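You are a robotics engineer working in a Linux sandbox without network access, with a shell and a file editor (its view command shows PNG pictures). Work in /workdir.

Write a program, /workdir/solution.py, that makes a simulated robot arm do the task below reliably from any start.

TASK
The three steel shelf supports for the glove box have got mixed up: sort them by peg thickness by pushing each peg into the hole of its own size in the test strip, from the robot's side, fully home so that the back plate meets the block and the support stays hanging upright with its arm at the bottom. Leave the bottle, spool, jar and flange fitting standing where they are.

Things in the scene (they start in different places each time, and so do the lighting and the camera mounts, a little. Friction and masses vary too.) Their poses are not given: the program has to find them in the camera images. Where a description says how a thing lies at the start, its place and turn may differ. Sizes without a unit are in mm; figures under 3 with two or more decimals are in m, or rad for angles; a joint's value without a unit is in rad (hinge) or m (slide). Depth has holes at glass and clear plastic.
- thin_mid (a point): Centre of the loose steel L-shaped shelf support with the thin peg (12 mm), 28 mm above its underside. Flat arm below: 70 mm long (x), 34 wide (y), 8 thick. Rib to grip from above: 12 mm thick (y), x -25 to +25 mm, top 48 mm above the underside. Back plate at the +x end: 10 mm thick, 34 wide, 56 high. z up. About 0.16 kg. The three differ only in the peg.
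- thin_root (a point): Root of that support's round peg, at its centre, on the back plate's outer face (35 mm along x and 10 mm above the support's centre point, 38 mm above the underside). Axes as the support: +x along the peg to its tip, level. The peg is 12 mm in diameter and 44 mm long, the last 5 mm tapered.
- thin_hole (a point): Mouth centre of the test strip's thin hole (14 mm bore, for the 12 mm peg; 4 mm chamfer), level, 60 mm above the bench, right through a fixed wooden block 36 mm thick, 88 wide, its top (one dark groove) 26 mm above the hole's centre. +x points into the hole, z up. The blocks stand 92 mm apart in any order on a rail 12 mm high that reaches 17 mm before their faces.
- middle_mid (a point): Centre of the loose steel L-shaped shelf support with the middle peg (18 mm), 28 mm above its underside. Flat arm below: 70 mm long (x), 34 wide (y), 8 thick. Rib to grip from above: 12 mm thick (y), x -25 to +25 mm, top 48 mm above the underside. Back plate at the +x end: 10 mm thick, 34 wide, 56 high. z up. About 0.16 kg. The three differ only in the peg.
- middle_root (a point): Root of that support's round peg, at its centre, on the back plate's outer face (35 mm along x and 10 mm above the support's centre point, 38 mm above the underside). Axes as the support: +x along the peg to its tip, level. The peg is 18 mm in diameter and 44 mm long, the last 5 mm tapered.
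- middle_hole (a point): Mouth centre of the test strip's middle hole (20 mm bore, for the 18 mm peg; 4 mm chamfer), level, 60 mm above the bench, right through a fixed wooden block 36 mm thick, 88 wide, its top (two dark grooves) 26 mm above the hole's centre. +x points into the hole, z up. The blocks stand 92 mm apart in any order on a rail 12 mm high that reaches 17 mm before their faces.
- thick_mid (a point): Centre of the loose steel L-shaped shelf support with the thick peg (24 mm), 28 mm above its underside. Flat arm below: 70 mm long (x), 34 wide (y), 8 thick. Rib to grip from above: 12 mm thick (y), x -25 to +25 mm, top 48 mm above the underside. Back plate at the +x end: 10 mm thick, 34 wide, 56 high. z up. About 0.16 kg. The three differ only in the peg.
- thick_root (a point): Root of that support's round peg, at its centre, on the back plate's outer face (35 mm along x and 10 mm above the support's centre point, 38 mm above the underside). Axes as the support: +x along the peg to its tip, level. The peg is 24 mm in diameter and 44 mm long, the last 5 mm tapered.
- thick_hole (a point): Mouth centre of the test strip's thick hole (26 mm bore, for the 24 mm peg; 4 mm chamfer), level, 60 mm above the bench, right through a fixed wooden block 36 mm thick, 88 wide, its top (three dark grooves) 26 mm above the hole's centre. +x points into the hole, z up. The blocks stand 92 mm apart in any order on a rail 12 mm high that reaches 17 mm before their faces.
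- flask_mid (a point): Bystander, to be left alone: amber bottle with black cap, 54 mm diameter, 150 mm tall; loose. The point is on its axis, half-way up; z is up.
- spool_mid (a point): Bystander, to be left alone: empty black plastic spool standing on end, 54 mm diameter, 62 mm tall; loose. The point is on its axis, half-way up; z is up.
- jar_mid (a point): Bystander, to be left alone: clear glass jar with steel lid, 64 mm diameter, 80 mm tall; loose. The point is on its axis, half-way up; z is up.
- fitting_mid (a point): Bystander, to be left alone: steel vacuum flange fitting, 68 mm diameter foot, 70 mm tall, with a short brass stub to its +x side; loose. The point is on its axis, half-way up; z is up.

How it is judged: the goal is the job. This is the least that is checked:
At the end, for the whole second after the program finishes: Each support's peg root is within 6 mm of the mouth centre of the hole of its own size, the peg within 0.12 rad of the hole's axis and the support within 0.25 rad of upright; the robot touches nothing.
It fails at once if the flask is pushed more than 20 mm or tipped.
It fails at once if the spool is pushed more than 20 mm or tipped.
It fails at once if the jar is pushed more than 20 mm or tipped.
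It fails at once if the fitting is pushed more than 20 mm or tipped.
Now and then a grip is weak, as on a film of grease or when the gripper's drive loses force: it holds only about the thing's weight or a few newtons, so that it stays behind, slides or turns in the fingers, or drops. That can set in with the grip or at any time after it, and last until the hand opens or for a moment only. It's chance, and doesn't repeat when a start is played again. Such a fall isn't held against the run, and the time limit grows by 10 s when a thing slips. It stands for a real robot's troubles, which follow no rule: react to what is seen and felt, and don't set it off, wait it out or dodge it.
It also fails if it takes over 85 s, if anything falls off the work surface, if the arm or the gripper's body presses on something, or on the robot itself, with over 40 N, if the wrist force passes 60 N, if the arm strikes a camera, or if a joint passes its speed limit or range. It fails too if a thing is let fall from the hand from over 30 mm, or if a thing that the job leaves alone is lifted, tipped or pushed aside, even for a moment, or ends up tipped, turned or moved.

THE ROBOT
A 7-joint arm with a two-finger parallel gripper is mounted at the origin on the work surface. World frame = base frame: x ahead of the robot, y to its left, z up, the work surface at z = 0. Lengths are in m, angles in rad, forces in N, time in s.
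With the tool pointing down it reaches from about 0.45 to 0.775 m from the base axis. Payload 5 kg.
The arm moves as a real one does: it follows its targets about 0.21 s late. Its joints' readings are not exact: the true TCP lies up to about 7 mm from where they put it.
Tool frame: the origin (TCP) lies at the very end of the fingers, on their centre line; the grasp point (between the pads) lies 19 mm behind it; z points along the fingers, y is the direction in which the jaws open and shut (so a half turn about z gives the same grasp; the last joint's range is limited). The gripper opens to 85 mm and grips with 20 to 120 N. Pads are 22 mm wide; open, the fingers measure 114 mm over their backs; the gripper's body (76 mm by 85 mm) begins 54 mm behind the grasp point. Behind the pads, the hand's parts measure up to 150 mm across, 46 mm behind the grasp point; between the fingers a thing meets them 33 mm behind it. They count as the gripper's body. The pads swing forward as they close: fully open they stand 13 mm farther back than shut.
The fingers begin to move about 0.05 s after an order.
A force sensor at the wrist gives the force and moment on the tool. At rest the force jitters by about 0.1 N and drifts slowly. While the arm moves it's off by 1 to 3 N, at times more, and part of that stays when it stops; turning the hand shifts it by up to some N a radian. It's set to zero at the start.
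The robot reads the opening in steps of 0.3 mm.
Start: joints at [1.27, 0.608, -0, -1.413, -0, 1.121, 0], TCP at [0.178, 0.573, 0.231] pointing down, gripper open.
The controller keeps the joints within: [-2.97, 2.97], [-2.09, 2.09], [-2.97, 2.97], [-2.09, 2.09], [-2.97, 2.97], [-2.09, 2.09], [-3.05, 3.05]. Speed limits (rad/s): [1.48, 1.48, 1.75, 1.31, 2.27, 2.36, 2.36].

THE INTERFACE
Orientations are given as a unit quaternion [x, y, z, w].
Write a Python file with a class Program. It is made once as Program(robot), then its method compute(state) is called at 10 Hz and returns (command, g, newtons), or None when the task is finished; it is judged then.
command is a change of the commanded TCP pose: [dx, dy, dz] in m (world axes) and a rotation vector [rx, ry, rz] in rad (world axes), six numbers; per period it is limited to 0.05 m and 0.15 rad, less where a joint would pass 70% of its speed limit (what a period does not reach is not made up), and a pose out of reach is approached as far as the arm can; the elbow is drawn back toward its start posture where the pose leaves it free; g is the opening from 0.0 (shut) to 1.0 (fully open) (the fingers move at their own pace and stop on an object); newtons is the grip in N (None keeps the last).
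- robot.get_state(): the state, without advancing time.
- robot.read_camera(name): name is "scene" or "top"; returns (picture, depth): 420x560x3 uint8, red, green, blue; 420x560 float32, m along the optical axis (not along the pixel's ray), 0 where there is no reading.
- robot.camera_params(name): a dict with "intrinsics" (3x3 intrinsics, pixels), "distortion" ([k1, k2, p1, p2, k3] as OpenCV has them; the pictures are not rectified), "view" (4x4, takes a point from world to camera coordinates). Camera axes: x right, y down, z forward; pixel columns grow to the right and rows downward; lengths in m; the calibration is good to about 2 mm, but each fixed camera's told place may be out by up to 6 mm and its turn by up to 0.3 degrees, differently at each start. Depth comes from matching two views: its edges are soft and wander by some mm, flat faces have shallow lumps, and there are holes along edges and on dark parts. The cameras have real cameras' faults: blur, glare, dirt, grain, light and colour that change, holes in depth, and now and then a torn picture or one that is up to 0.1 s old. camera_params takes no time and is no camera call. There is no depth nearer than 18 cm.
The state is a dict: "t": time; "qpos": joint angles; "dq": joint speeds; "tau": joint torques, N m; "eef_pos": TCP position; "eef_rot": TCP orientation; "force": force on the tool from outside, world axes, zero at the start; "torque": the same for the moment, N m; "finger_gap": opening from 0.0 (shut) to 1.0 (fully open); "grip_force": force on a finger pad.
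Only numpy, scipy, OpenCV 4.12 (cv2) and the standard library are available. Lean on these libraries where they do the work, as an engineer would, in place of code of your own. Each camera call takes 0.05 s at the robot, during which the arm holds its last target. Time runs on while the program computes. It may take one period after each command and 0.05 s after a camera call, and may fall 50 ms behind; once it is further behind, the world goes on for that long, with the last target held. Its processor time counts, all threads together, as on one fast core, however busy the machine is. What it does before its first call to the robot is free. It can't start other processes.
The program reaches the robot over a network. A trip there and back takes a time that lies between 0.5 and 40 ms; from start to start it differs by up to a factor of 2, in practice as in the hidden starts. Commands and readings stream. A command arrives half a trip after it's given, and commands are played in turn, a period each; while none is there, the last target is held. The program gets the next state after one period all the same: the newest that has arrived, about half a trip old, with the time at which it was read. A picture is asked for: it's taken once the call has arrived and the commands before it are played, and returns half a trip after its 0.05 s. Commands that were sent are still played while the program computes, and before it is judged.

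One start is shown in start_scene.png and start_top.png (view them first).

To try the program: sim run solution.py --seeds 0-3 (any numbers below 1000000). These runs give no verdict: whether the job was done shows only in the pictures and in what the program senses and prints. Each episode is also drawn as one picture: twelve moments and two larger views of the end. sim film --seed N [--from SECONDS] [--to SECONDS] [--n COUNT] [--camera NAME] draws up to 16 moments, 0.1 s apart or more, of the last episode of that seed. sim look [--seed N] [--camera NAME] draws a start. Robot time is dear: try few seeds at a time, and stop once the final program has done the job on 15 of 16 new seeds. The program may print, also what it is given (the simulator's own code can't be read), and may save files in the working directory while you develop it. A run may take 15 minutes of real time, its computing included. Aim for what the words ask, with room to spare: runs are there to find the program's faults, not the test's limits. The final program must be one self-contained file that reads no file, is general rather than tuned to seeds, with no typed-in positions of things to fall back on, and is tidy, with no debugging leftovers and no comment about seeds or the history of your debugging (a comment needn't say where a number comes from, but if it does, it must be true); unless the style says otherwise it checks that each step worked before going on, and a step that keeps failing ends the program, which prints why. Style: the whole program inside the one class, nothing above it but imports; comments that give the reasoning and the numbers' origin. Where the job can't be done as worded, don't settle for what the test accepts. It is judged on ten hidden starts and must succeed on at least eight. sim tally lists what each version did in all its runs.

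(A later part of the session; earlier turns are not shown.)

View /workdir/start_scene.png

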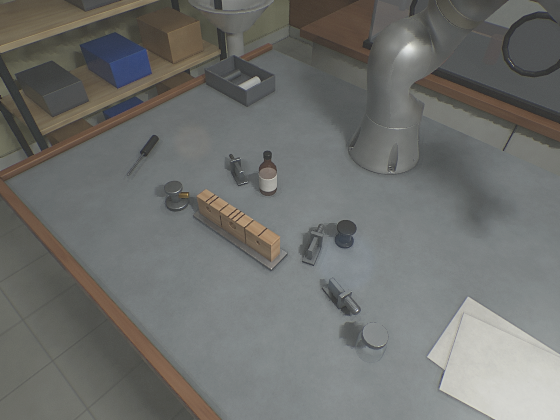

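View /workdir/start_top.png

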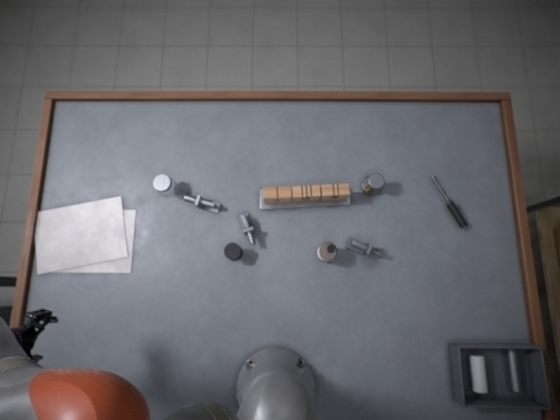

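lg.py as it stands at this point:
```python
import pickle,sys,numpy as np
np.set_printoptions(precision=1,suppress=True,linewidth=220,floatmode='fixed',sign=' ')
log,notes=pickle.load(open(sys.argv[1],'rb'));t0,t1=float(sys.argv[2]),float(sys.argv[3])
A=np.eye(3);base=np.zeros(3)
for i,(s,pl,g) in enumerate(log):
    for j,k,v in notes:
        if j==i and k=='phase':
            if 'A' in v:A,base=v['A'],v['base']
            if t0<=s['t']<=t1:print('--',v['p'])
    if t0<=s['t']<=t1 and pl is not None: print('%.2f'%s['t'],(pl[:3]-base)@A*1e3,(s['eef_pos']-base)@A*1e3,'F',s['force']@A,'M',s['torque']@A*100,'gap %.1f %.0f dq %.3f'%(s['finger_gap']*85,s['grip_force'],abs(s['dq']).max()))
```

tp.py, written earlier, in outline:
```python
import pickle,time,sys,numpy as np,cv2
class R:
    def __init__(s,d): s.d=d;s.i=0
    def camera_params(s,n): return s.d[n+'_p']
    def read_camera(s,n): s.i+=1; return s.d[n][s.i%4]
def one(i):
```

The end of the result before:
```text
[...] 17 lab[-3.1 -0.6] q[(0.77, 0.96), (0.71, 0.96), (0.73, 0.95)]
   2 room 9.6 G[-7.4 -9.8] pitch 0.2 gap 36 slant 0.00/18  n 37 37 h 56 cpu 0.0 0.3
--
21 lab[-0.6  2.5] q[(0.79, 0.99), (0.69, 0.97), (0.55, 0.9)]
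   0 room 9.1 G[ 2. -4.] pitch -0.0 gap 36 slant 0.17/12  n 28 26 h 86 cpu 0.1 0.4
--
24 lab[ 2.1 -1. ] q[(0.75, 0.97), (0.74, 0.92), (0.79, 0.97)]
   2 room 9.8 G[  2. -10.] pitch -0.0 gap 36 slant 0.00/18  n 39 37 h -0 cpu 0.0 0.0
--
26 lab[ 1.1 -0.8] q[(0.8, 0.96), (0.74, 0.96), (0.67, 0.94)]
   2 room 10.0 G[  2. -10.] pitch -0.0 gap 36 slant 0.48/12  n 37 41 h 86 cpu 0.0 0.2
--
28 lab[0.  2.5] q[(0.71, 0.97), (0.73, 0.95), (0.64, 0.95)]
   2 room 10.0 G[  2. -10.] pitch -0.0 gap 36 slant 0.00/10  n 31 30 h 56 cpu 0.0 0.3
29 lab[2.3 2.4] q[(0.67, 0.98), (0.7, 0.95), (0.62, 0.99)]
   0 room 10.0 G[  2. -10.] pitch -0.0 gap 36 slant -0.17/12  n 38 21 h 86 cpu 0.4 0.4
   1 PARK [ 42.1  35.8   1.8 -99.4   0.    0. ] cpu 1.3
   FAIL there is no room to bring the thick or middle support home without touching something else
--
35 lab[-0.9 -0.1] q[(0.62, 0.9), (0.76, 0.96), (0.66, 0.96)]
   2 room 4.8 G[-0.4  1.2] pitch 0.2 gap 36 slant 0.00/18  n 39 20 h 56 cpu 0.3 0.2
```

```bash
cd /workdir; cat > p_inj.py <<'E'

_Dev=Program
class Program(_Dev):
    injected=False
    def carry(self,goal):
        if not self.injected and len(self.hung)==INJ_AT:
            self.injected=True
            yield from self.move([np.r_[self.place[:2],INJ_Z,self.place[3:]]])
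            sg=max((1,-1),key=lambda s:self.room_for(self.hand_spheres(.04),self.obstacles(self.held.size))(self.place+[0,0,0,0,0,s*INJ_ROLL])[0]+self.joints(self.place+[0,0,0,0,0,s*INJ_ROLL])[1][0])
            yield from self.move([self.place+[0,0,0,0,0,sg*INJ_ROLL]]);yield from self.settle()
            self.gap=.06;yield from self.wait(7);self.gap=0;yield from self.wait(8)
        yield from _Dev.carry(self,goal)
E
(cat src.py p_dev.py p_inj.py; echo "INJ_AT,INJ_Z,INJ_ROLL=0,0.075,0.95") > inj.py; time sim run inj.py --seeds 7,12,25,32 | uniq
```

```text
seed 7: ran (81.68 s, 4.44 s of it while the program computed)
  peaks (forces smoothed over 0.04 s; joint_speed as a share of its limit): {'wrist_N': 16.99, 'joint_speed': 0.56}
  printed:
    data/run_1799220112530_13212.pkl
    0.0 HANG 2 room 10.0 G [  2. -10.] pitch -0.0 slant 0.00/18
    5.4   hand [-3.4  2.7]
    11.0 s: the thick support has left the hand.
    11.4   {'p': 'survey'}
    14.0   seen 0 q0.95 None [ 554. -302.   28.] [2.44 0.   0.  ]
    14.0   seen 1 q0.98 None [489. 233.  28.] [-0.39  0.    0.  ]
    14.0   seen 2 q0.11 57.4 [591. -71.  45.] [ 0.2  -0.25 -0.42]
    14.0   seen 0 q0.95 None [ 554. -302.   28.] [2.44 0.   0.  ]
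    14.0   seen 1 q0.98 None [489. 233.  28.] [-0.39  0.    0.  ]
    14.0   seen 2 q0.97 None [443.  -0.  28.] [0.5 0.  0. ]
    14.0 HANG 2 room 10.0 G [  2. -10.] pitch -0.0 slant 0.00/18
    19.1   hand [ 0.7 -1.7]
    22.9   {'p': 'carried', 'h': np.float64(-6.938893903907228e-18)}
    22.9   hand [-2.7  1.4]
    22.9   inhand [ -3.4   2.1 -24.4] pitch -0.028 [0.96]
    22.9 s: the thick support has slipped in the hand.
    26.7   {'p': 'down', 'z': np.float64(0.01029999999999998), 'touch': [np.float64(0.04430405536279344), np.float64(0.018)]}
    27.1   {'p': 'survey'}
    29.9   seen 0 q0.93 None [ 553. -302.   28.] [2.42 0.   0.  ]
    29.9   seen 1 q0.98 None [489. 233.  28.] [-0.4  0.   0. ]
    29.9   seen 2 q0.38 15.5 [547. -64.  40.] [ 0.06 -0.14 -0.19]
    29.9   seen 0 q0.93 None [ 553. -302.   28.] [2.42 0.   0.  ]
    29.9   seen 1 q0.98 None [489. 233.  28.] [-0.4  0.   0. ]
    29.9   seen 2 q0.95 None [508. -63.  28.] [-0.01  0.    0.  ]
    29.9 HANG 2 room 10.0 G [  2. -10.] pitch -0.0 slant 0.00/18
    34.1   hand [2.2 0.2]
    37.2   {'p': 'carried', 'h': np.float64(6.938893903907228e-18)}
    37.2   hand [-3.1  0. ]
    37.2   inhand [ 2.5  0.3 -1.2] pitch 0.012 [0.94]
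    44.1   stop 44.3 [ 0.  -0.4 -0.2] [-16.  -1.   7.]
    44.6 HANG 1 room 10.0 G [  2. -10.] pitch -0.0 slant 0.00/18
    46.6   hand [ 0.9 -0.3]
    50.6   {'p': 'carried', 'h': np.float64(6.938893903907228e-18)}
    50.6   hand [ 0.2 -0.1]
    50.6   inhand [ 2.2  1.6 -0.2] pitch 0.019 [0.92]
    57.5   stop 44.8 [ 0.  0. -0.] [-13.   0.   4.]
    58.0 HANG 0 room 10.0 G [  2. -10.] pitch -0.0 slant 0.00/18
    61.3   hand [3.3 1.3]
    67.8   {'p': 'carried', 'h': np.float64(0.08600000000000001)}
    67.8   hand [-3.3  0. ]
    67.8   inhand [-2.2  1.2  3.1] pitch 0.032 [0.76]
    69.5   hand [-0.7 -0.1]
    69.5   inhand [-2.3  0.4 -1.1] pitch 0.027 [0.95]
    76.5   stop 44.6 [0. 0. 0.] [-11.  -0.   3.]
    77.0   {'p': 'survey'}
    79.6   seen 0 q0.98 40.0 [591. 123.  46.] [-0.03 -0.08 -0.03]
    79.6   seen 1 q0.96 42.1 [583.  31.  47.] [-0.03 -0.06 -0.05]
    79.6   seen 2 q0.96 41.8 [572. -62.  47.] [-0.   -0.06 -0.02]
    79.6   seen 0 q0.98 40.0 [591. 123.  46.] [-0.03 -0.08 -0.03]
    79.6   seen 1 q0.96 42.1 [583.  31.  47.] [-0.03 -0.06 -0.05]
    79.6   seen 2 q0.96 41.8 [572. -62.  47.] [-0.   -0.06 -0.02]
    79.6 s: all three supports are home.
seed 12: ran (64.95 s, 3.24 s of it while the program computed)
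  peaks (forces smoothed over 0.04 s; joint_speed as a share of its limit): {'wrist_N': 13.27, 'joint_speed': 0.66}
  printed:
    data/run_1799220112486_13211.pkl
    0.0 HANG 2 room 10.0 G [  2. -10.] pitch -0.0 slant 0.00/18
    5.5   hand [-0.8  5.3]
    11.3 s: the thick support has left the hand.
    11.7   {'p': 'survey'}
    15.2   seen 0 q0.96 None [ 473. -292.   28.] [0.46 0.   0.  ]
    15.2   seen 1 q0.94 None [475. 290.  28.] [-0.75  0.    0.  ]
    15.2   seen 2 q0.14 58.7 [656.  53.  45.] [ 0.16 -0.25 -0.3 ]
    15.2   seen 0 q0.96 None [ 473. -292.   28.] [0.46 0.   0.  ]
    15.2   seen 1 q0.94 None [475. 290.  28.] [-0.75  0.    0.  ]
    15.2   seen 2 q0.95 None [439.  61.  28.] [-0.59  0.    0.  ]
    15.2 HANG 1 room 10.0 G [  2. -10.] pitch -0.0 slant 0.00/18
    20.9   hand [-0.9 -1.9]
    25.1   {'p': 'carried', 'h': np.float64(-6.938893903907228e-18)}
    25.1   hand [-0.8  0.9]
    25.1   inhand [ 0.1 -0.4 -0.8] pitch 0.015 [0.91]
    32.0   stop 44.0 [0. 0. 0.] [-13.   1.   4.]
    32.5 HANG 0 room 10.0 G [  2. -10.] pitch -0.0 slant 0.00/18
    34.9   hand [2.4 0.5]
    39.0   {'p': 'carried', 'h': np.float64(-6.938893903907228e-18)}
    39.0   hand [-1.8 -0.1]
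    39.0   inhand [-0.4 -0.7 -1. ] pitch 0.009 [0.9]
    46.0   stop 43.8 [0. 0. 0.] [-13.  -0.   3.]
    46.5 HANG 2 room 10.0 G [-7.384 -9.761] pitch 0.2 slant 0.00/18
    48.4   hand [ 1.2 -0.8]
    52.4   {'p': 'carried', 'h': np.float64(0.0)}
    52.4   hand [-0.  -0.3]
    52.4   inhand [-0.4  1.1 -7.4] pitch 0.120 [0.96]
    59.5   stop 43.6 [ 0.   0.1 -1.1] [-11.   0.   3.]
    60.0   {'p': 'survey'}
    62.8   seen 0 q0.94 42.1 [625. -30.  47.] [-0.   -0.05  0.03]
    62.8   seen 1 q0.98 42.2 [648. 151.  47.] [ 0.03 -0.05  0.03]
    62.8   seen 2 q0.94 41.5 [636.  62.  46.] [-0.04 -0.07 -0.05]
    62.8   seen 0 q0.94 42.1 [625. -30.  47.] [-0.   -0.05  0.03]
    62.8   seen 1 q0.98 42.2 [648. 151.  47.] [ 0.03 -0.05  0.03]
    62.8   seen 2 q0.94 41.5 [636.  62.  46.] [-0.04 -0.07 -0.05]
    62.8 s: all three supports are home.
seed 25: ran (85.74 s, 3.87 s of it while the program computed)
  peaks (forces smoothed over 0.04 s; joint_speed as a share of its limit): {'wrist_N': 17.89, 'joint_speed': 0.6}
  printed:
    data/run_1799220112494_13216.pkl
    0.0 HANG 0 room 10.0 G [  2. -10.] pitch -0.0 slant 0.00/18
    5.6   hand [-1.9  2.1]
    11.0 s: the thin support has left the hand.
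    11.4   {'p': 'survey'}
    14.0   seen 0 q0.19 71.1 [662. -63.  49.] [-0.14 -0.25 -0.43]
    14.0   seen 1 q0.96 None [453. 286.  28.] [0.05 0.   0.  ]
    14.0   seen 2 q0.94 None [ 462. -296.   28.] [-0.32  0.    0.  ]
    14.0   seen 0 q0.99 None [427. -42.  17.] [0.39 0.   1.57]
    14.0   seen 1 q0.96 None [453. 286.  28.] [0.05 0.   0.  ]
    14.0   seen 2 q0.94 None [ 462. -296.   28.] [-0.32  0.    0.  ]
    14.0 HANG 2 room 10.0 G [  2. -10.] pitch -0.0 slant 0.00/18
    19.7   hand [-1.   0.6]
    23.5   {'p': 'carried', 'h': np.float64(-6.938893903907228e-18)}
    23.5   hand [ 0.1 -2.3]
    23.5   inhand [-0.   2.5  1.6] pitch 0.025 [0.88]
    30.3   stop 44.4 [ 0.  -0.1  1.4] [-15.  -1.  12.]
    30.8 HANG 1 room 10.0 G [  2. -10.] pitch -0.0 slant 0.00/18
    33.2   hand [-1.6  4. ]
    37.3   {'p': 'carried', 'h': np.float64(-6.938893903907228e-18)}
    37.3   hand [ 0.7 -1.3]
    37.3   inhand [ 1.6  0.6 -2.2] pitch 0.014 [0.9]
    44.1   stop 44.1 [ 0.   0.  -0.9] [-10.   0.   2.]
    44.6   {'p': 'relocate', 'size': 0, 'pick': array([ 0.487, -0.031,  0.009,  0.336,  0.   ,  0.12 ]), 'put': array([ 0.55 ,  0.09 ,  0.038,  0.336,  0.   , -1.13 ])}
    46.5   hand [-0.4 -0.4]
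    51.7   {'p': 'carried', 'h': np.float64(0.0)}
    53.3   {'p': 'down', 'z': np.float64(0.03780861723279059), 'touch': [np.float64(0.03800861723279058), np.float64(0.03800861723279058)]}
    54.1   {'p': 'survey'}
    56.7   seen 0 q0.16 59.9 [653. -68.  46.] [ 0.2  -0.25 -0.57]
    56.7   seen 1 q0.97 41.4 [636.  34.  46.] [-0.01 -0.08 -0.03]
    56.7   seen 2 q0.94 42.6 [ 626. -150.   48.] [ 0.02 -0.04  0.11]
    56.7   seen 0 q0.94 None [485.  85.  28.] [0.34 0.   0.  ]
    56.7   seen 1 q0.97 41.4 [636.  34.  46.] [-0.01 -0.08 -0.03]
    56.7   seen 2 q0.94 42.6 [ 626. -150.   48.] [ 0.02 -0.04  0.11]
    56.7 HANG 0 room 10.0 G [  2. -10.] pitch -0.0 slant 0.00/18
    61.1   hand [0.9 1.2]
    65.0   {'p': 'carried', 'h': np.float64(-6.938893903907228e-18)}
    65.0   hand [ 0.4 -2.1]
    65.0   inhand [1.6 1.3 0.7] pitch 0.028 [0.93]
    72.9 s: the thin support gave way in the hand while being pushed.
    73.3   {'p': 'survey'}
    76.1   seen 0 q0.98 40.8 [630. -59.  45.] [ 0.02 -0.1   0.01]
    76.1   seen 1 q0.97 41.6 [636.  34.  46.] [-0.01 -0.07 -0.04]
    76.1   seen 2 q0.92 42.5 [ 626. -150.   47.] [ 0.03 -0.05  0.16]
    76.1   seen 0 q0.98 40.8 [630. -59.  45.] [ 0.02 -0.1   0.01]
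    76.1   seen 1 q0.97 41.6 [636.  34.  46.] [-0.01 -0.07 -0.04]
    76.1   seen 2 q0.92 42.5 [ 626. -150.   47.] [ 0.03 -0.05  0.16]
    76.1   {'p': 'reseat', 'size': 2}
    79.2   hand [-0.7  0.5]
    83.9   stop 45.1 [0. 0. 0.] [-14.  -1.   8.]
    84.4 s: all three supports are home.
seed 32: ran (75.6 s, 2.64 s of it while the program computed)
  peaks (forces smoothed over 0.04 s; joint_speed as a share of its limit): {'wrist_N': 16.1, 'joint_speed': 0.57}
  printed:
    data/run_1799220112482_13217.pkl
    0.0 HANG 1 room 10.0 G [  2. -10.] pitch -0.0 slant 0.00/18
    5.1   hand [3.4 7.9]
    10.5 s: the middle support has left the hand.
    10.9   {'p': 'survey'}
    13.9   seen 0 q0.97 None [463. 358.  28.] [-0.91  0.    0.  ]
    13.9   seen 1 q0.17 62.1 [676. 210.  46.] [ 0.15 -0.25 -0.22]
    13.9   seen 2 q0.96 None [ 494. -362.   28.] [0.96 0.   0.  ]
    13.9   seen 0 q0.97 None [463. 358.  28.] [-0.91  0.    0.  ]
    13.9   seen 1 q0.94 None [530. -70.  28.] [0.09 0.   0.  ]
    13.9   seen 2 q0.96 None [ 494. -362.   28.] [0.96 0.   0.  ]
    13.9 HANG 1 room 10.0 G [  2. -10.] pitch -0.0 slant 0.00/18
    18.6   hand [-0.4 -0.4]
    22.9   {'p': 'carried', 'h': np.float64(-6.938893903907228e-18)}
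    22.9   hand [-3.8  0.6]
    22.9   inhand [-0.  -0.1 -0.5] pitch -0.017 [0.95]
    29.5   stop 42.3 [0.  0.  0.6] [-16.  -1.   6.]
    30.0 HANG 0 room 10.0 G [  2. -10.] pitch -0.0 slant 0.00/18
    32.1   hand [ 0.6 -1.7]
    36.5   {'p': 'carried', 'h': np.float64(-6.938893903907228e-18)}
    36.5   hand [0.5 1.7]
    36.5   inhand [-1.8 -0.  -2. ] pitch -0.006 [0.95]
    43.1   stop 42.8 [0. 0. 0.] [-15.  -0.   2.]
    43.6 HANG 2 room 10.0 G [  2. -10.] pitch -0.0 slant 0.00/18
    46.2   hand [ 3.  -1.1]
    51.5   {'p': 'carried', 'h': np.float64(-6.938893903907228e-18)}
    51.5   hand [-3.3  1.6]
    51.5   inhand [-0.7 -0.7 -1.3] pitch 0.016 [0.91]
    58.3   stop 43.7 [0. 0. 0.] [-14.  -0.   3.]
    58.8   {'p': 'survey'}
    61.7   seen 0 q0.98 38.3 [642. 124.  46.] [ 0.   -0.08 -0.02]
    61.7   seen 1 q0.93 40.5 [651. 216.  46.] [-0.01 -0.08 -0.02]
    61.7   seen 2 q0.97 41.1 [639.  33.  45.] [-0.01 -0.1   0.02]
    61.7   seen 0 q0.98 38.3 [642. 124.  46.] [ 0.   -0.08 -0.02]
    61.7   seen 1 q0.93 40.5 [651. 216.  46.] [-0.01 -0.08 -0.02]
    61.7   seen 2 q0.97 41.1 [639.  33.  45.] [-0.01 -0.1   0.02]
    61.7   {'p': 'reseat', 'size': 0}
    64.8   hand [-0.1  1.1]
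    70.4 s: the thin support gave way in the hand while being pushed.
    70.8   {'p': 'survey'}
    73.5   seen 0 q0.98 39.6 [644. 124.  46.] [ 0.01 -0.07 -0.03]
    73.5   seen 1 q0.98 39.8 [650. 216.  46.] [ 0.01 -0.07 -0.  ]
    73.5   seen 2 q0.93 41.3 [639.  33.  45.] [-0.   -0.09  0.01]
    73.5   seen 0 q0.98 39.6 [644. 124.  46.] [ 0.01 -0.07 -0.03]
    73.5   seen 1 q0.98 39.8 [650. 216.  46.] [ 0.01 -0.07 -0.  ]
    73.5   seen 2 q0.93 41.3 [639.  33.  45.] [-0.   -0.09  0.01]
    73.5 s: all three supports are home.
seed 7 drawn, picture: /workdir/pics/film_50_7.png
seed 12 drawn, picture: /workdir/pics/film_50_12.png
seed 25 drawn, picture: /workdir/pics/film_50_25.png
seed 32 drawn, picture: /workdir/pics/film_50_32.png
4 run

real	3m48.740s
user	0m0.033s
sys	0m0.005s
```

```bash
cd /workdir; python3 lg.py data/run_1799220112482_13217.pkl 66 70.6 | awk 'NR%2==0 || /--/'| cut -c1-130; python3 lg.py data/run_1799220112494_13216.pkl 69.5 73 | awk 'NR%2==0 || /--/'| cut -c1-130
cat > th.py <<'E'
from tp import *
import glob
np.set_printoptions(precision=2,suppress=True,linewidth=200)
p=Program(R(pickle.load(open('data/c0.pkl','rb'))));base=[p.make_camera(n) for n in('top','scene')]
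res=[]
for fn in sorted(glob.glob('data/run_*'))[4:]:
    log,notes=pickle.load(open(fn,'rb'))
    cs=[v for j,k,v in notes if k=='cams'];
    if not cs: continue
    v=cs[-1];p.strip,p.holes,p.cylinders=v['strip'],v['holes'],v['cylinders'];p.loose={};p.hung={0,1,2}
    cams=[]
    for b,c in zip(base,v['cams']):
        k=SimpleNamespace(**(vars(b)|vars(c)));p.update_cloud(k);cams.append(k)
    p.cameras=cams;stops=[x['reached']*1e3 for j,k,x in notes if k=='phase' and x['p']=='stopped']
    for s in range(3):
        o=p.obstacles(s);f=p.fit_in_hole(s,o);row=[f.depth*1e3,*p.angles(np.linalg.inv(p.strip)@f.T)]
        pa=p.patches_around(p.entry_pose(s,0,.03),o)
        pl=lambda q:p.holes[s]@p.pose([0,0,-.0012],0,-.0625,q[1])@p.pose([q[0]-.0024,0,0]-p.ROOT)
        for use in (pa,pa[:1],pa[1:]):
            q,c=p.fit(lambda q:np.concatenate([p.misfit(x,pl(q),p.SUPPORT_BOXES,p.PEG_RADIUS[s]) for x in use]),[.001,.04]);row+=[41.6+q[0]*1e3,q[1]]
        res.append(row);print(fn[-9:-4],s,np.array(row),np.array(stops) if s==0 else '')
print(np.mean(res,0),np.std(res,0))
E
python3 th.py
```

```text
66.14 [38.4 99.5 -4.8] [ 39.4  89.9   7.3] F [ 0.5  0.6 -2.0] M [-0.1  9.1  0.6] gap 36.0 0 dq 0.158
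66.34 [38.4 99.5 -4.8] [39.2 89.9 -2.5] F [-1.2  0.8 -0.7] M [ 0.5  7.7  1.5] gap 36.0 0 dq 0.033
66.54 [38.4 99.5 -4.8] [39.1 89.9 -4.3] F [-1.0  0.7 -0.2] M [ 1.0  7.8  1.1] gap 36.0 0 dq 0.024
66.74 [38.4 99.5 -4.8] [39.1 89.9 -4.7] F [-1.0  1.2 -0.0] M [ 0.5  7.4  2.0] gap 20.4 0 dq 0.019
-- closed
67.04 [37.5 99.6 -3.8] [39.1 90.3 -4.7] F [-1.6  4.9  1.5] M [ 72.1  15.1  24.2] gap 11.4 36 dq 0.019
67.24 [35.7 99.8 -1.8] [38.7 90.1 -4.3] F [-1.2  2.2 -0.5] M [ 28.4   5.3   7.4] gap 12.0 3 dq 0.134
67.44 [34.7 99.9 -0.8] [37.4 90.2 -3.0] F [-0.7  2.0 -0.5] M [ 24.4   4.0   7.4] gap 12.0 3 dq 0.244
67.64 [34.7 99.9 -0.8] [36.2 90.3 -1.6] F [-1.1  2.1 -0.6] M [21.7 -0.2  6.2] gap 12.0 3 dq 0.149
-- insert
67.94 [ 38.2   9.6   0.0] [36.4  0.1 -0.1] F [-1.4  1.7 -0.1] M [ 17.4   0.6   5.5] gap 12.0 2 dq 0.022
68.14 [ 40.0   9.6   0.0] [37.6  0.1 -0.0] F [-1.7  2.0  0.0] M [ 19.5   4.3   4.9] gap 12.0 2 dq 0.039
68.34 [ 41.1   9.6   0.0] [39.6  0.1 -0.0] F [-1.6  1.8  0.3] M [ 23.9   4.1   4.6] gap 12.0 3 dq 0.035
68.54 [ 42.2   9.6   0.0] [ 41.0   0.1   0.0] F [-1.4  2.2 -0.3] M [ 25.4   5.9   6.6] gap 12.0 3 dq 0.025
68.74 [ 43.3   9.6   0.0] [ 42.2   0.1   0.0] F [-1.6  2.3  0.2] M [ 25.5   5.8   6.8] gap 12.0 3 dq 0.023
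68.94 [ 44.4   9.6   0.0] [ 43.3   0.1   0.0] F [-1.6  2.5  0.1] M [ 27.8   5.1   6.4] gap 12.0 3 dq 0.025
69.14 [ 45.5   9.6   0.0] [ 44.4   0.2   0.0] F [-1.9  2.6 -0.1] M [ 30.5   4.8   5.6] gap 12.0 3 dq 0.018
69.34 [ 46.6   9.6   0.0] [45.5  0.2 -0.0] F [-1.4  2.3 -0.0] M [ 29.7   4.7   5.6] gap 12.0 3 dq 0.021
69.54 [ 47.7   9.6   0.0] [ 46.6   0.2   0.0] F [-1.6  2.2  0.2] M [ 30.2   4.2   4.4] gap 12.0 3 dq 0.024
69.74 [ 48.8   9.6   0.0] [47.7  0.2 -0.0] F [-1.5  2.1  0.1] M [ 32.7   4.8   4.8] gap 12.0 3 dq 0.023
69.94 [ 49.9   9.6   0.0] [ 48.8   0.2   0.0] F [-1.4  2.5  0.1] M [ 34.0   5.9   5.9] gap 12.0 3 dq 0.023
70.14 [ 51.0   9.6   0.0] [ 49.9   0.2   0.0] F [-1.4  2.5 -0.5] M [ 35.3   5.1   6.4] gap 12.0 3 dq 0.020
70.34 [ 52.1   9.6   0.0] [ 51.0   0.2   0.0] F [-1.6  2.7 -0.2] M [ 37.2   4.8   5.6] gap 12.0 3 dq 0.024
70.54 [ 52.1   9.6   0.0] [ 52.1   0.2   0.0] F [-1.1  1.1  0.2] M [ 0.1 -0.2  2.6] gap 13.3 0 dq 0.017
69.62 [ 24.8   1.7   0.0] [23.4 -0.0 -0.0] F [-0.5  0.0 -0.5] M [-6.2  4.3 -0.5] gap 11.4 33 dq 0.047
69.82 [ 27.4   1.7   0.0] [26.0 -0.0 -0.0] F [-0.3  0.2 -0.1] M [-8.5  3.9 -2.2] gap 11.4 33 dq 0.045
70.02 [ 30.0   1.7   0.0] [28.6 -0.0 -0.0] F [-0.1  0.4 -0.3] M [-8.7  3.3 -2.6] gap 11.4 33 dq 0.051
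70.22 [ 32.6   1.7   0.0] [31.2 -0.0 -0.0] F [-0.5  0.2 -0.1] M [-9.3  4.1 -2.5] gap 11.4 33 dq 0.049
70.42 [ 35.2   1.7   0.0] [33.8 -0.0 -0.0] F [-0.3  0.3 -0.5] M [-10.7   3.9  -2.6] gap 11.4 33 dq 0.045
70.62 [ 37.8   1.7   0.0] [36.4 -0.0 -0.0] F [-0.4 -0.3 -0.4] M [-9.3  4.2 -1.7] gap 11.4 33 dq 0.045
70.82 [ 38.9   1.7   0.0] [39.0 -0.1  0.0] F [-0.5  0.7  0.2] M [-12.0   4.4  -2.5] gap 11.4 33 dq 0.045
71.02 [ 40.0   1.7   0.1] [40.8 -0.1  0.0] F [-0.2  0.7  0.4] M [-11.6   4.7  -2.1] gap 11.4 33 dq 0.025
71.22 [ 41.1   1.7   0.1] [42.1 -0.1  0.0] F [-0.5  0.3  0.0] M [-10.6   4.4  -1.7] gap 11.4 33 dq 0.023
71.42 [ 42.2   1.7   0.1] [43.1 -0.0  0.0] F [-2.6  0.3  1.6] M [-11.2  54.8  -3.8] gap 11.4 33 dq 0.021
71.62 [ 43.3   1.7   0.2] [44.2 -0.1  0.0] F [-2.6  0.7  1.1] M [-11.5  51.8  -3.3] gap 11.4 33 dq 0.021
71.82 [ 44.4   1.7   0.3] [45.3 -0.1  0.1] F [-2.6  0.3  1.1] M [-11.3  50.3  -3.5] gap 11.4 33 dq 0.019
72.02 [ 45.5   1.7   0.4] [46.4 -0.1  0.2] F [-2.6 -0.1  1.4] M [-13.3  49.4  -4.2] gap 11.4 33 dq 0.022
72.22 [ 46.6   1.7   0.5] [47.5 -0.1  0.3] F [-2.3 -0.1  1.2] M [-13.2  50.5  -4.2] gap 11.4 33 dq 0.021
72.42 [ 47.7   1.7   0.6] [48.6 -0.1  0.4] F [-2.2 -0.3  0.8] M [-14.2  49.8  -4.3] gap 11.4 33 dq 0.020
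72.62 [ 48.8   1.7   0.6] [49.7 -0.1  0.5] F [-2.7 -0.3  1.3] M [-14.3  50.5  -4.9] gap 11.4 33 dq 0.021
72.82 [ 49.9   1.6   0.7] [50.8 -0.1  0.5] F [-2.7 -0.4  1.2] M [-17.4  49.3  -5.1] gap 11.7 33 dq 0.025
32741 0 [41.96 -0.01 -0.06 -0.02 40.88 -0.   43.27 -0.04 40.08  0.02] [44.22 43.29 43.57]
32741 1 [42.51 -0.04 -0.04 -0.03 42.06  0.03 40.65  0.04 42.49  0.  ] 
32741 2 [40.42 -0.02 -0.07  0.02 40.41  0.03 40.42  0.02 40.4   0.05] 
32737 0 [39.99  0.02 -0.1   0.05 40.57 -0.01 41.18 -0.03 40.44  0.03] [41.86 44.5  42.87]
32737 1 [40.78 -0.01 -0.08  0.01 41.65  0.01 40.17 -0.02 41.84  0.05] 
32737 2 [40.17 -0.02 -0.07 -0.05 40.39 -0.03 40.34 -0.02 40.52 -0.04] 
32740 0 [40.62 -0.   -0.06 -0.02 40.96 -0.03 39.38 -0.02 41.59 -0.  ] [44.62 43.91]
32740 1 [40.6   0.03 -0.1   0.05 41.86 -0.01 41.09 -0.03 42.75  0.02] 
32740 2 [41.48 -0.02 -0.05 -0.02 41.62 -0.01 40.15  0.03 42.   -0.04] 
32742 0 [40.89  0.01 -0.07  0.07 40.89  0.05 41.02  0.08 40.78  0.01] [43.92 42.83]
32742 1 [42.87  0.02 -0.08  0.02 43.22 -0.02 42.81 -0.02 43.36 -0.03] 
32742 2 [41.87  0.05 -0.06  0.09 42.14  0.04 40.75 -0.   43.33  0.06] 
13217 0 [39.64  0.01 -0.07 -0.03 40.86 -0.05 37.97 -0.06 41.26 -0.03] [42.3  42.83 43.73]
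13217 1 [39.63  0.01 -0.08  0.   40.1  -0.01 39.49 -0.   40.26 -0.01] 
13217 2 [41.14 -0.   -0.09  0.01 42.54  0.01 40.46  0.05 42.96 -0.02] 
13211 0 [42.13 -0.   -0.05  0.03 41.45  0.02 42.29  0.04 40.82  0.  ] [44.03 43.84 43.64]
13211 1 [42.19  0.03 -0.05  0.03 42.48 -0.01 41.36 -0.08 42.79  0.05] 
13211 2 [41.5  -0.04 -0.07 -0.05 41.55 -0.   40.78  0.02 41.47 -0.03] 
13216 0 [40.75  0.02 -0.1   0.01 41.51 -0.02 42.23 -0.02 41.21 -0.02] [44.36 44.11 45.11]
13216 1 [41.99 -0.02 -0.07 -0.05 42.47 -0.03 41.06 -0.04 42.78 -0.04] 
13216 2 [42.45  0.03 -0.05  0.16 41.75  0.1  42.35  0.06 41.71  0.19] 
13212 0 [40.03 -0.03 -0.08 -0.03 40.04  0.   39.7   0.02 40.02 -0.01] [44.3  44.77 44.56]
13212 1 [42.06 -0.03 -0.06 -0.05 41.6  -0.   40.95  0.01 41.96 -0.02] 
13212 2 [41.82 -0.   -0.06 -0.02 41.57 -0.04 41.72 -0.05 41.51 -0.02] 
[41.23 -0.   -0.07  0.01 41.44  0.   40.9  -0.   41.6   0.01] [0.94 0.02 0.02 0.05 0.81 0.03 1.16 0.04 1.03 0.05]
```

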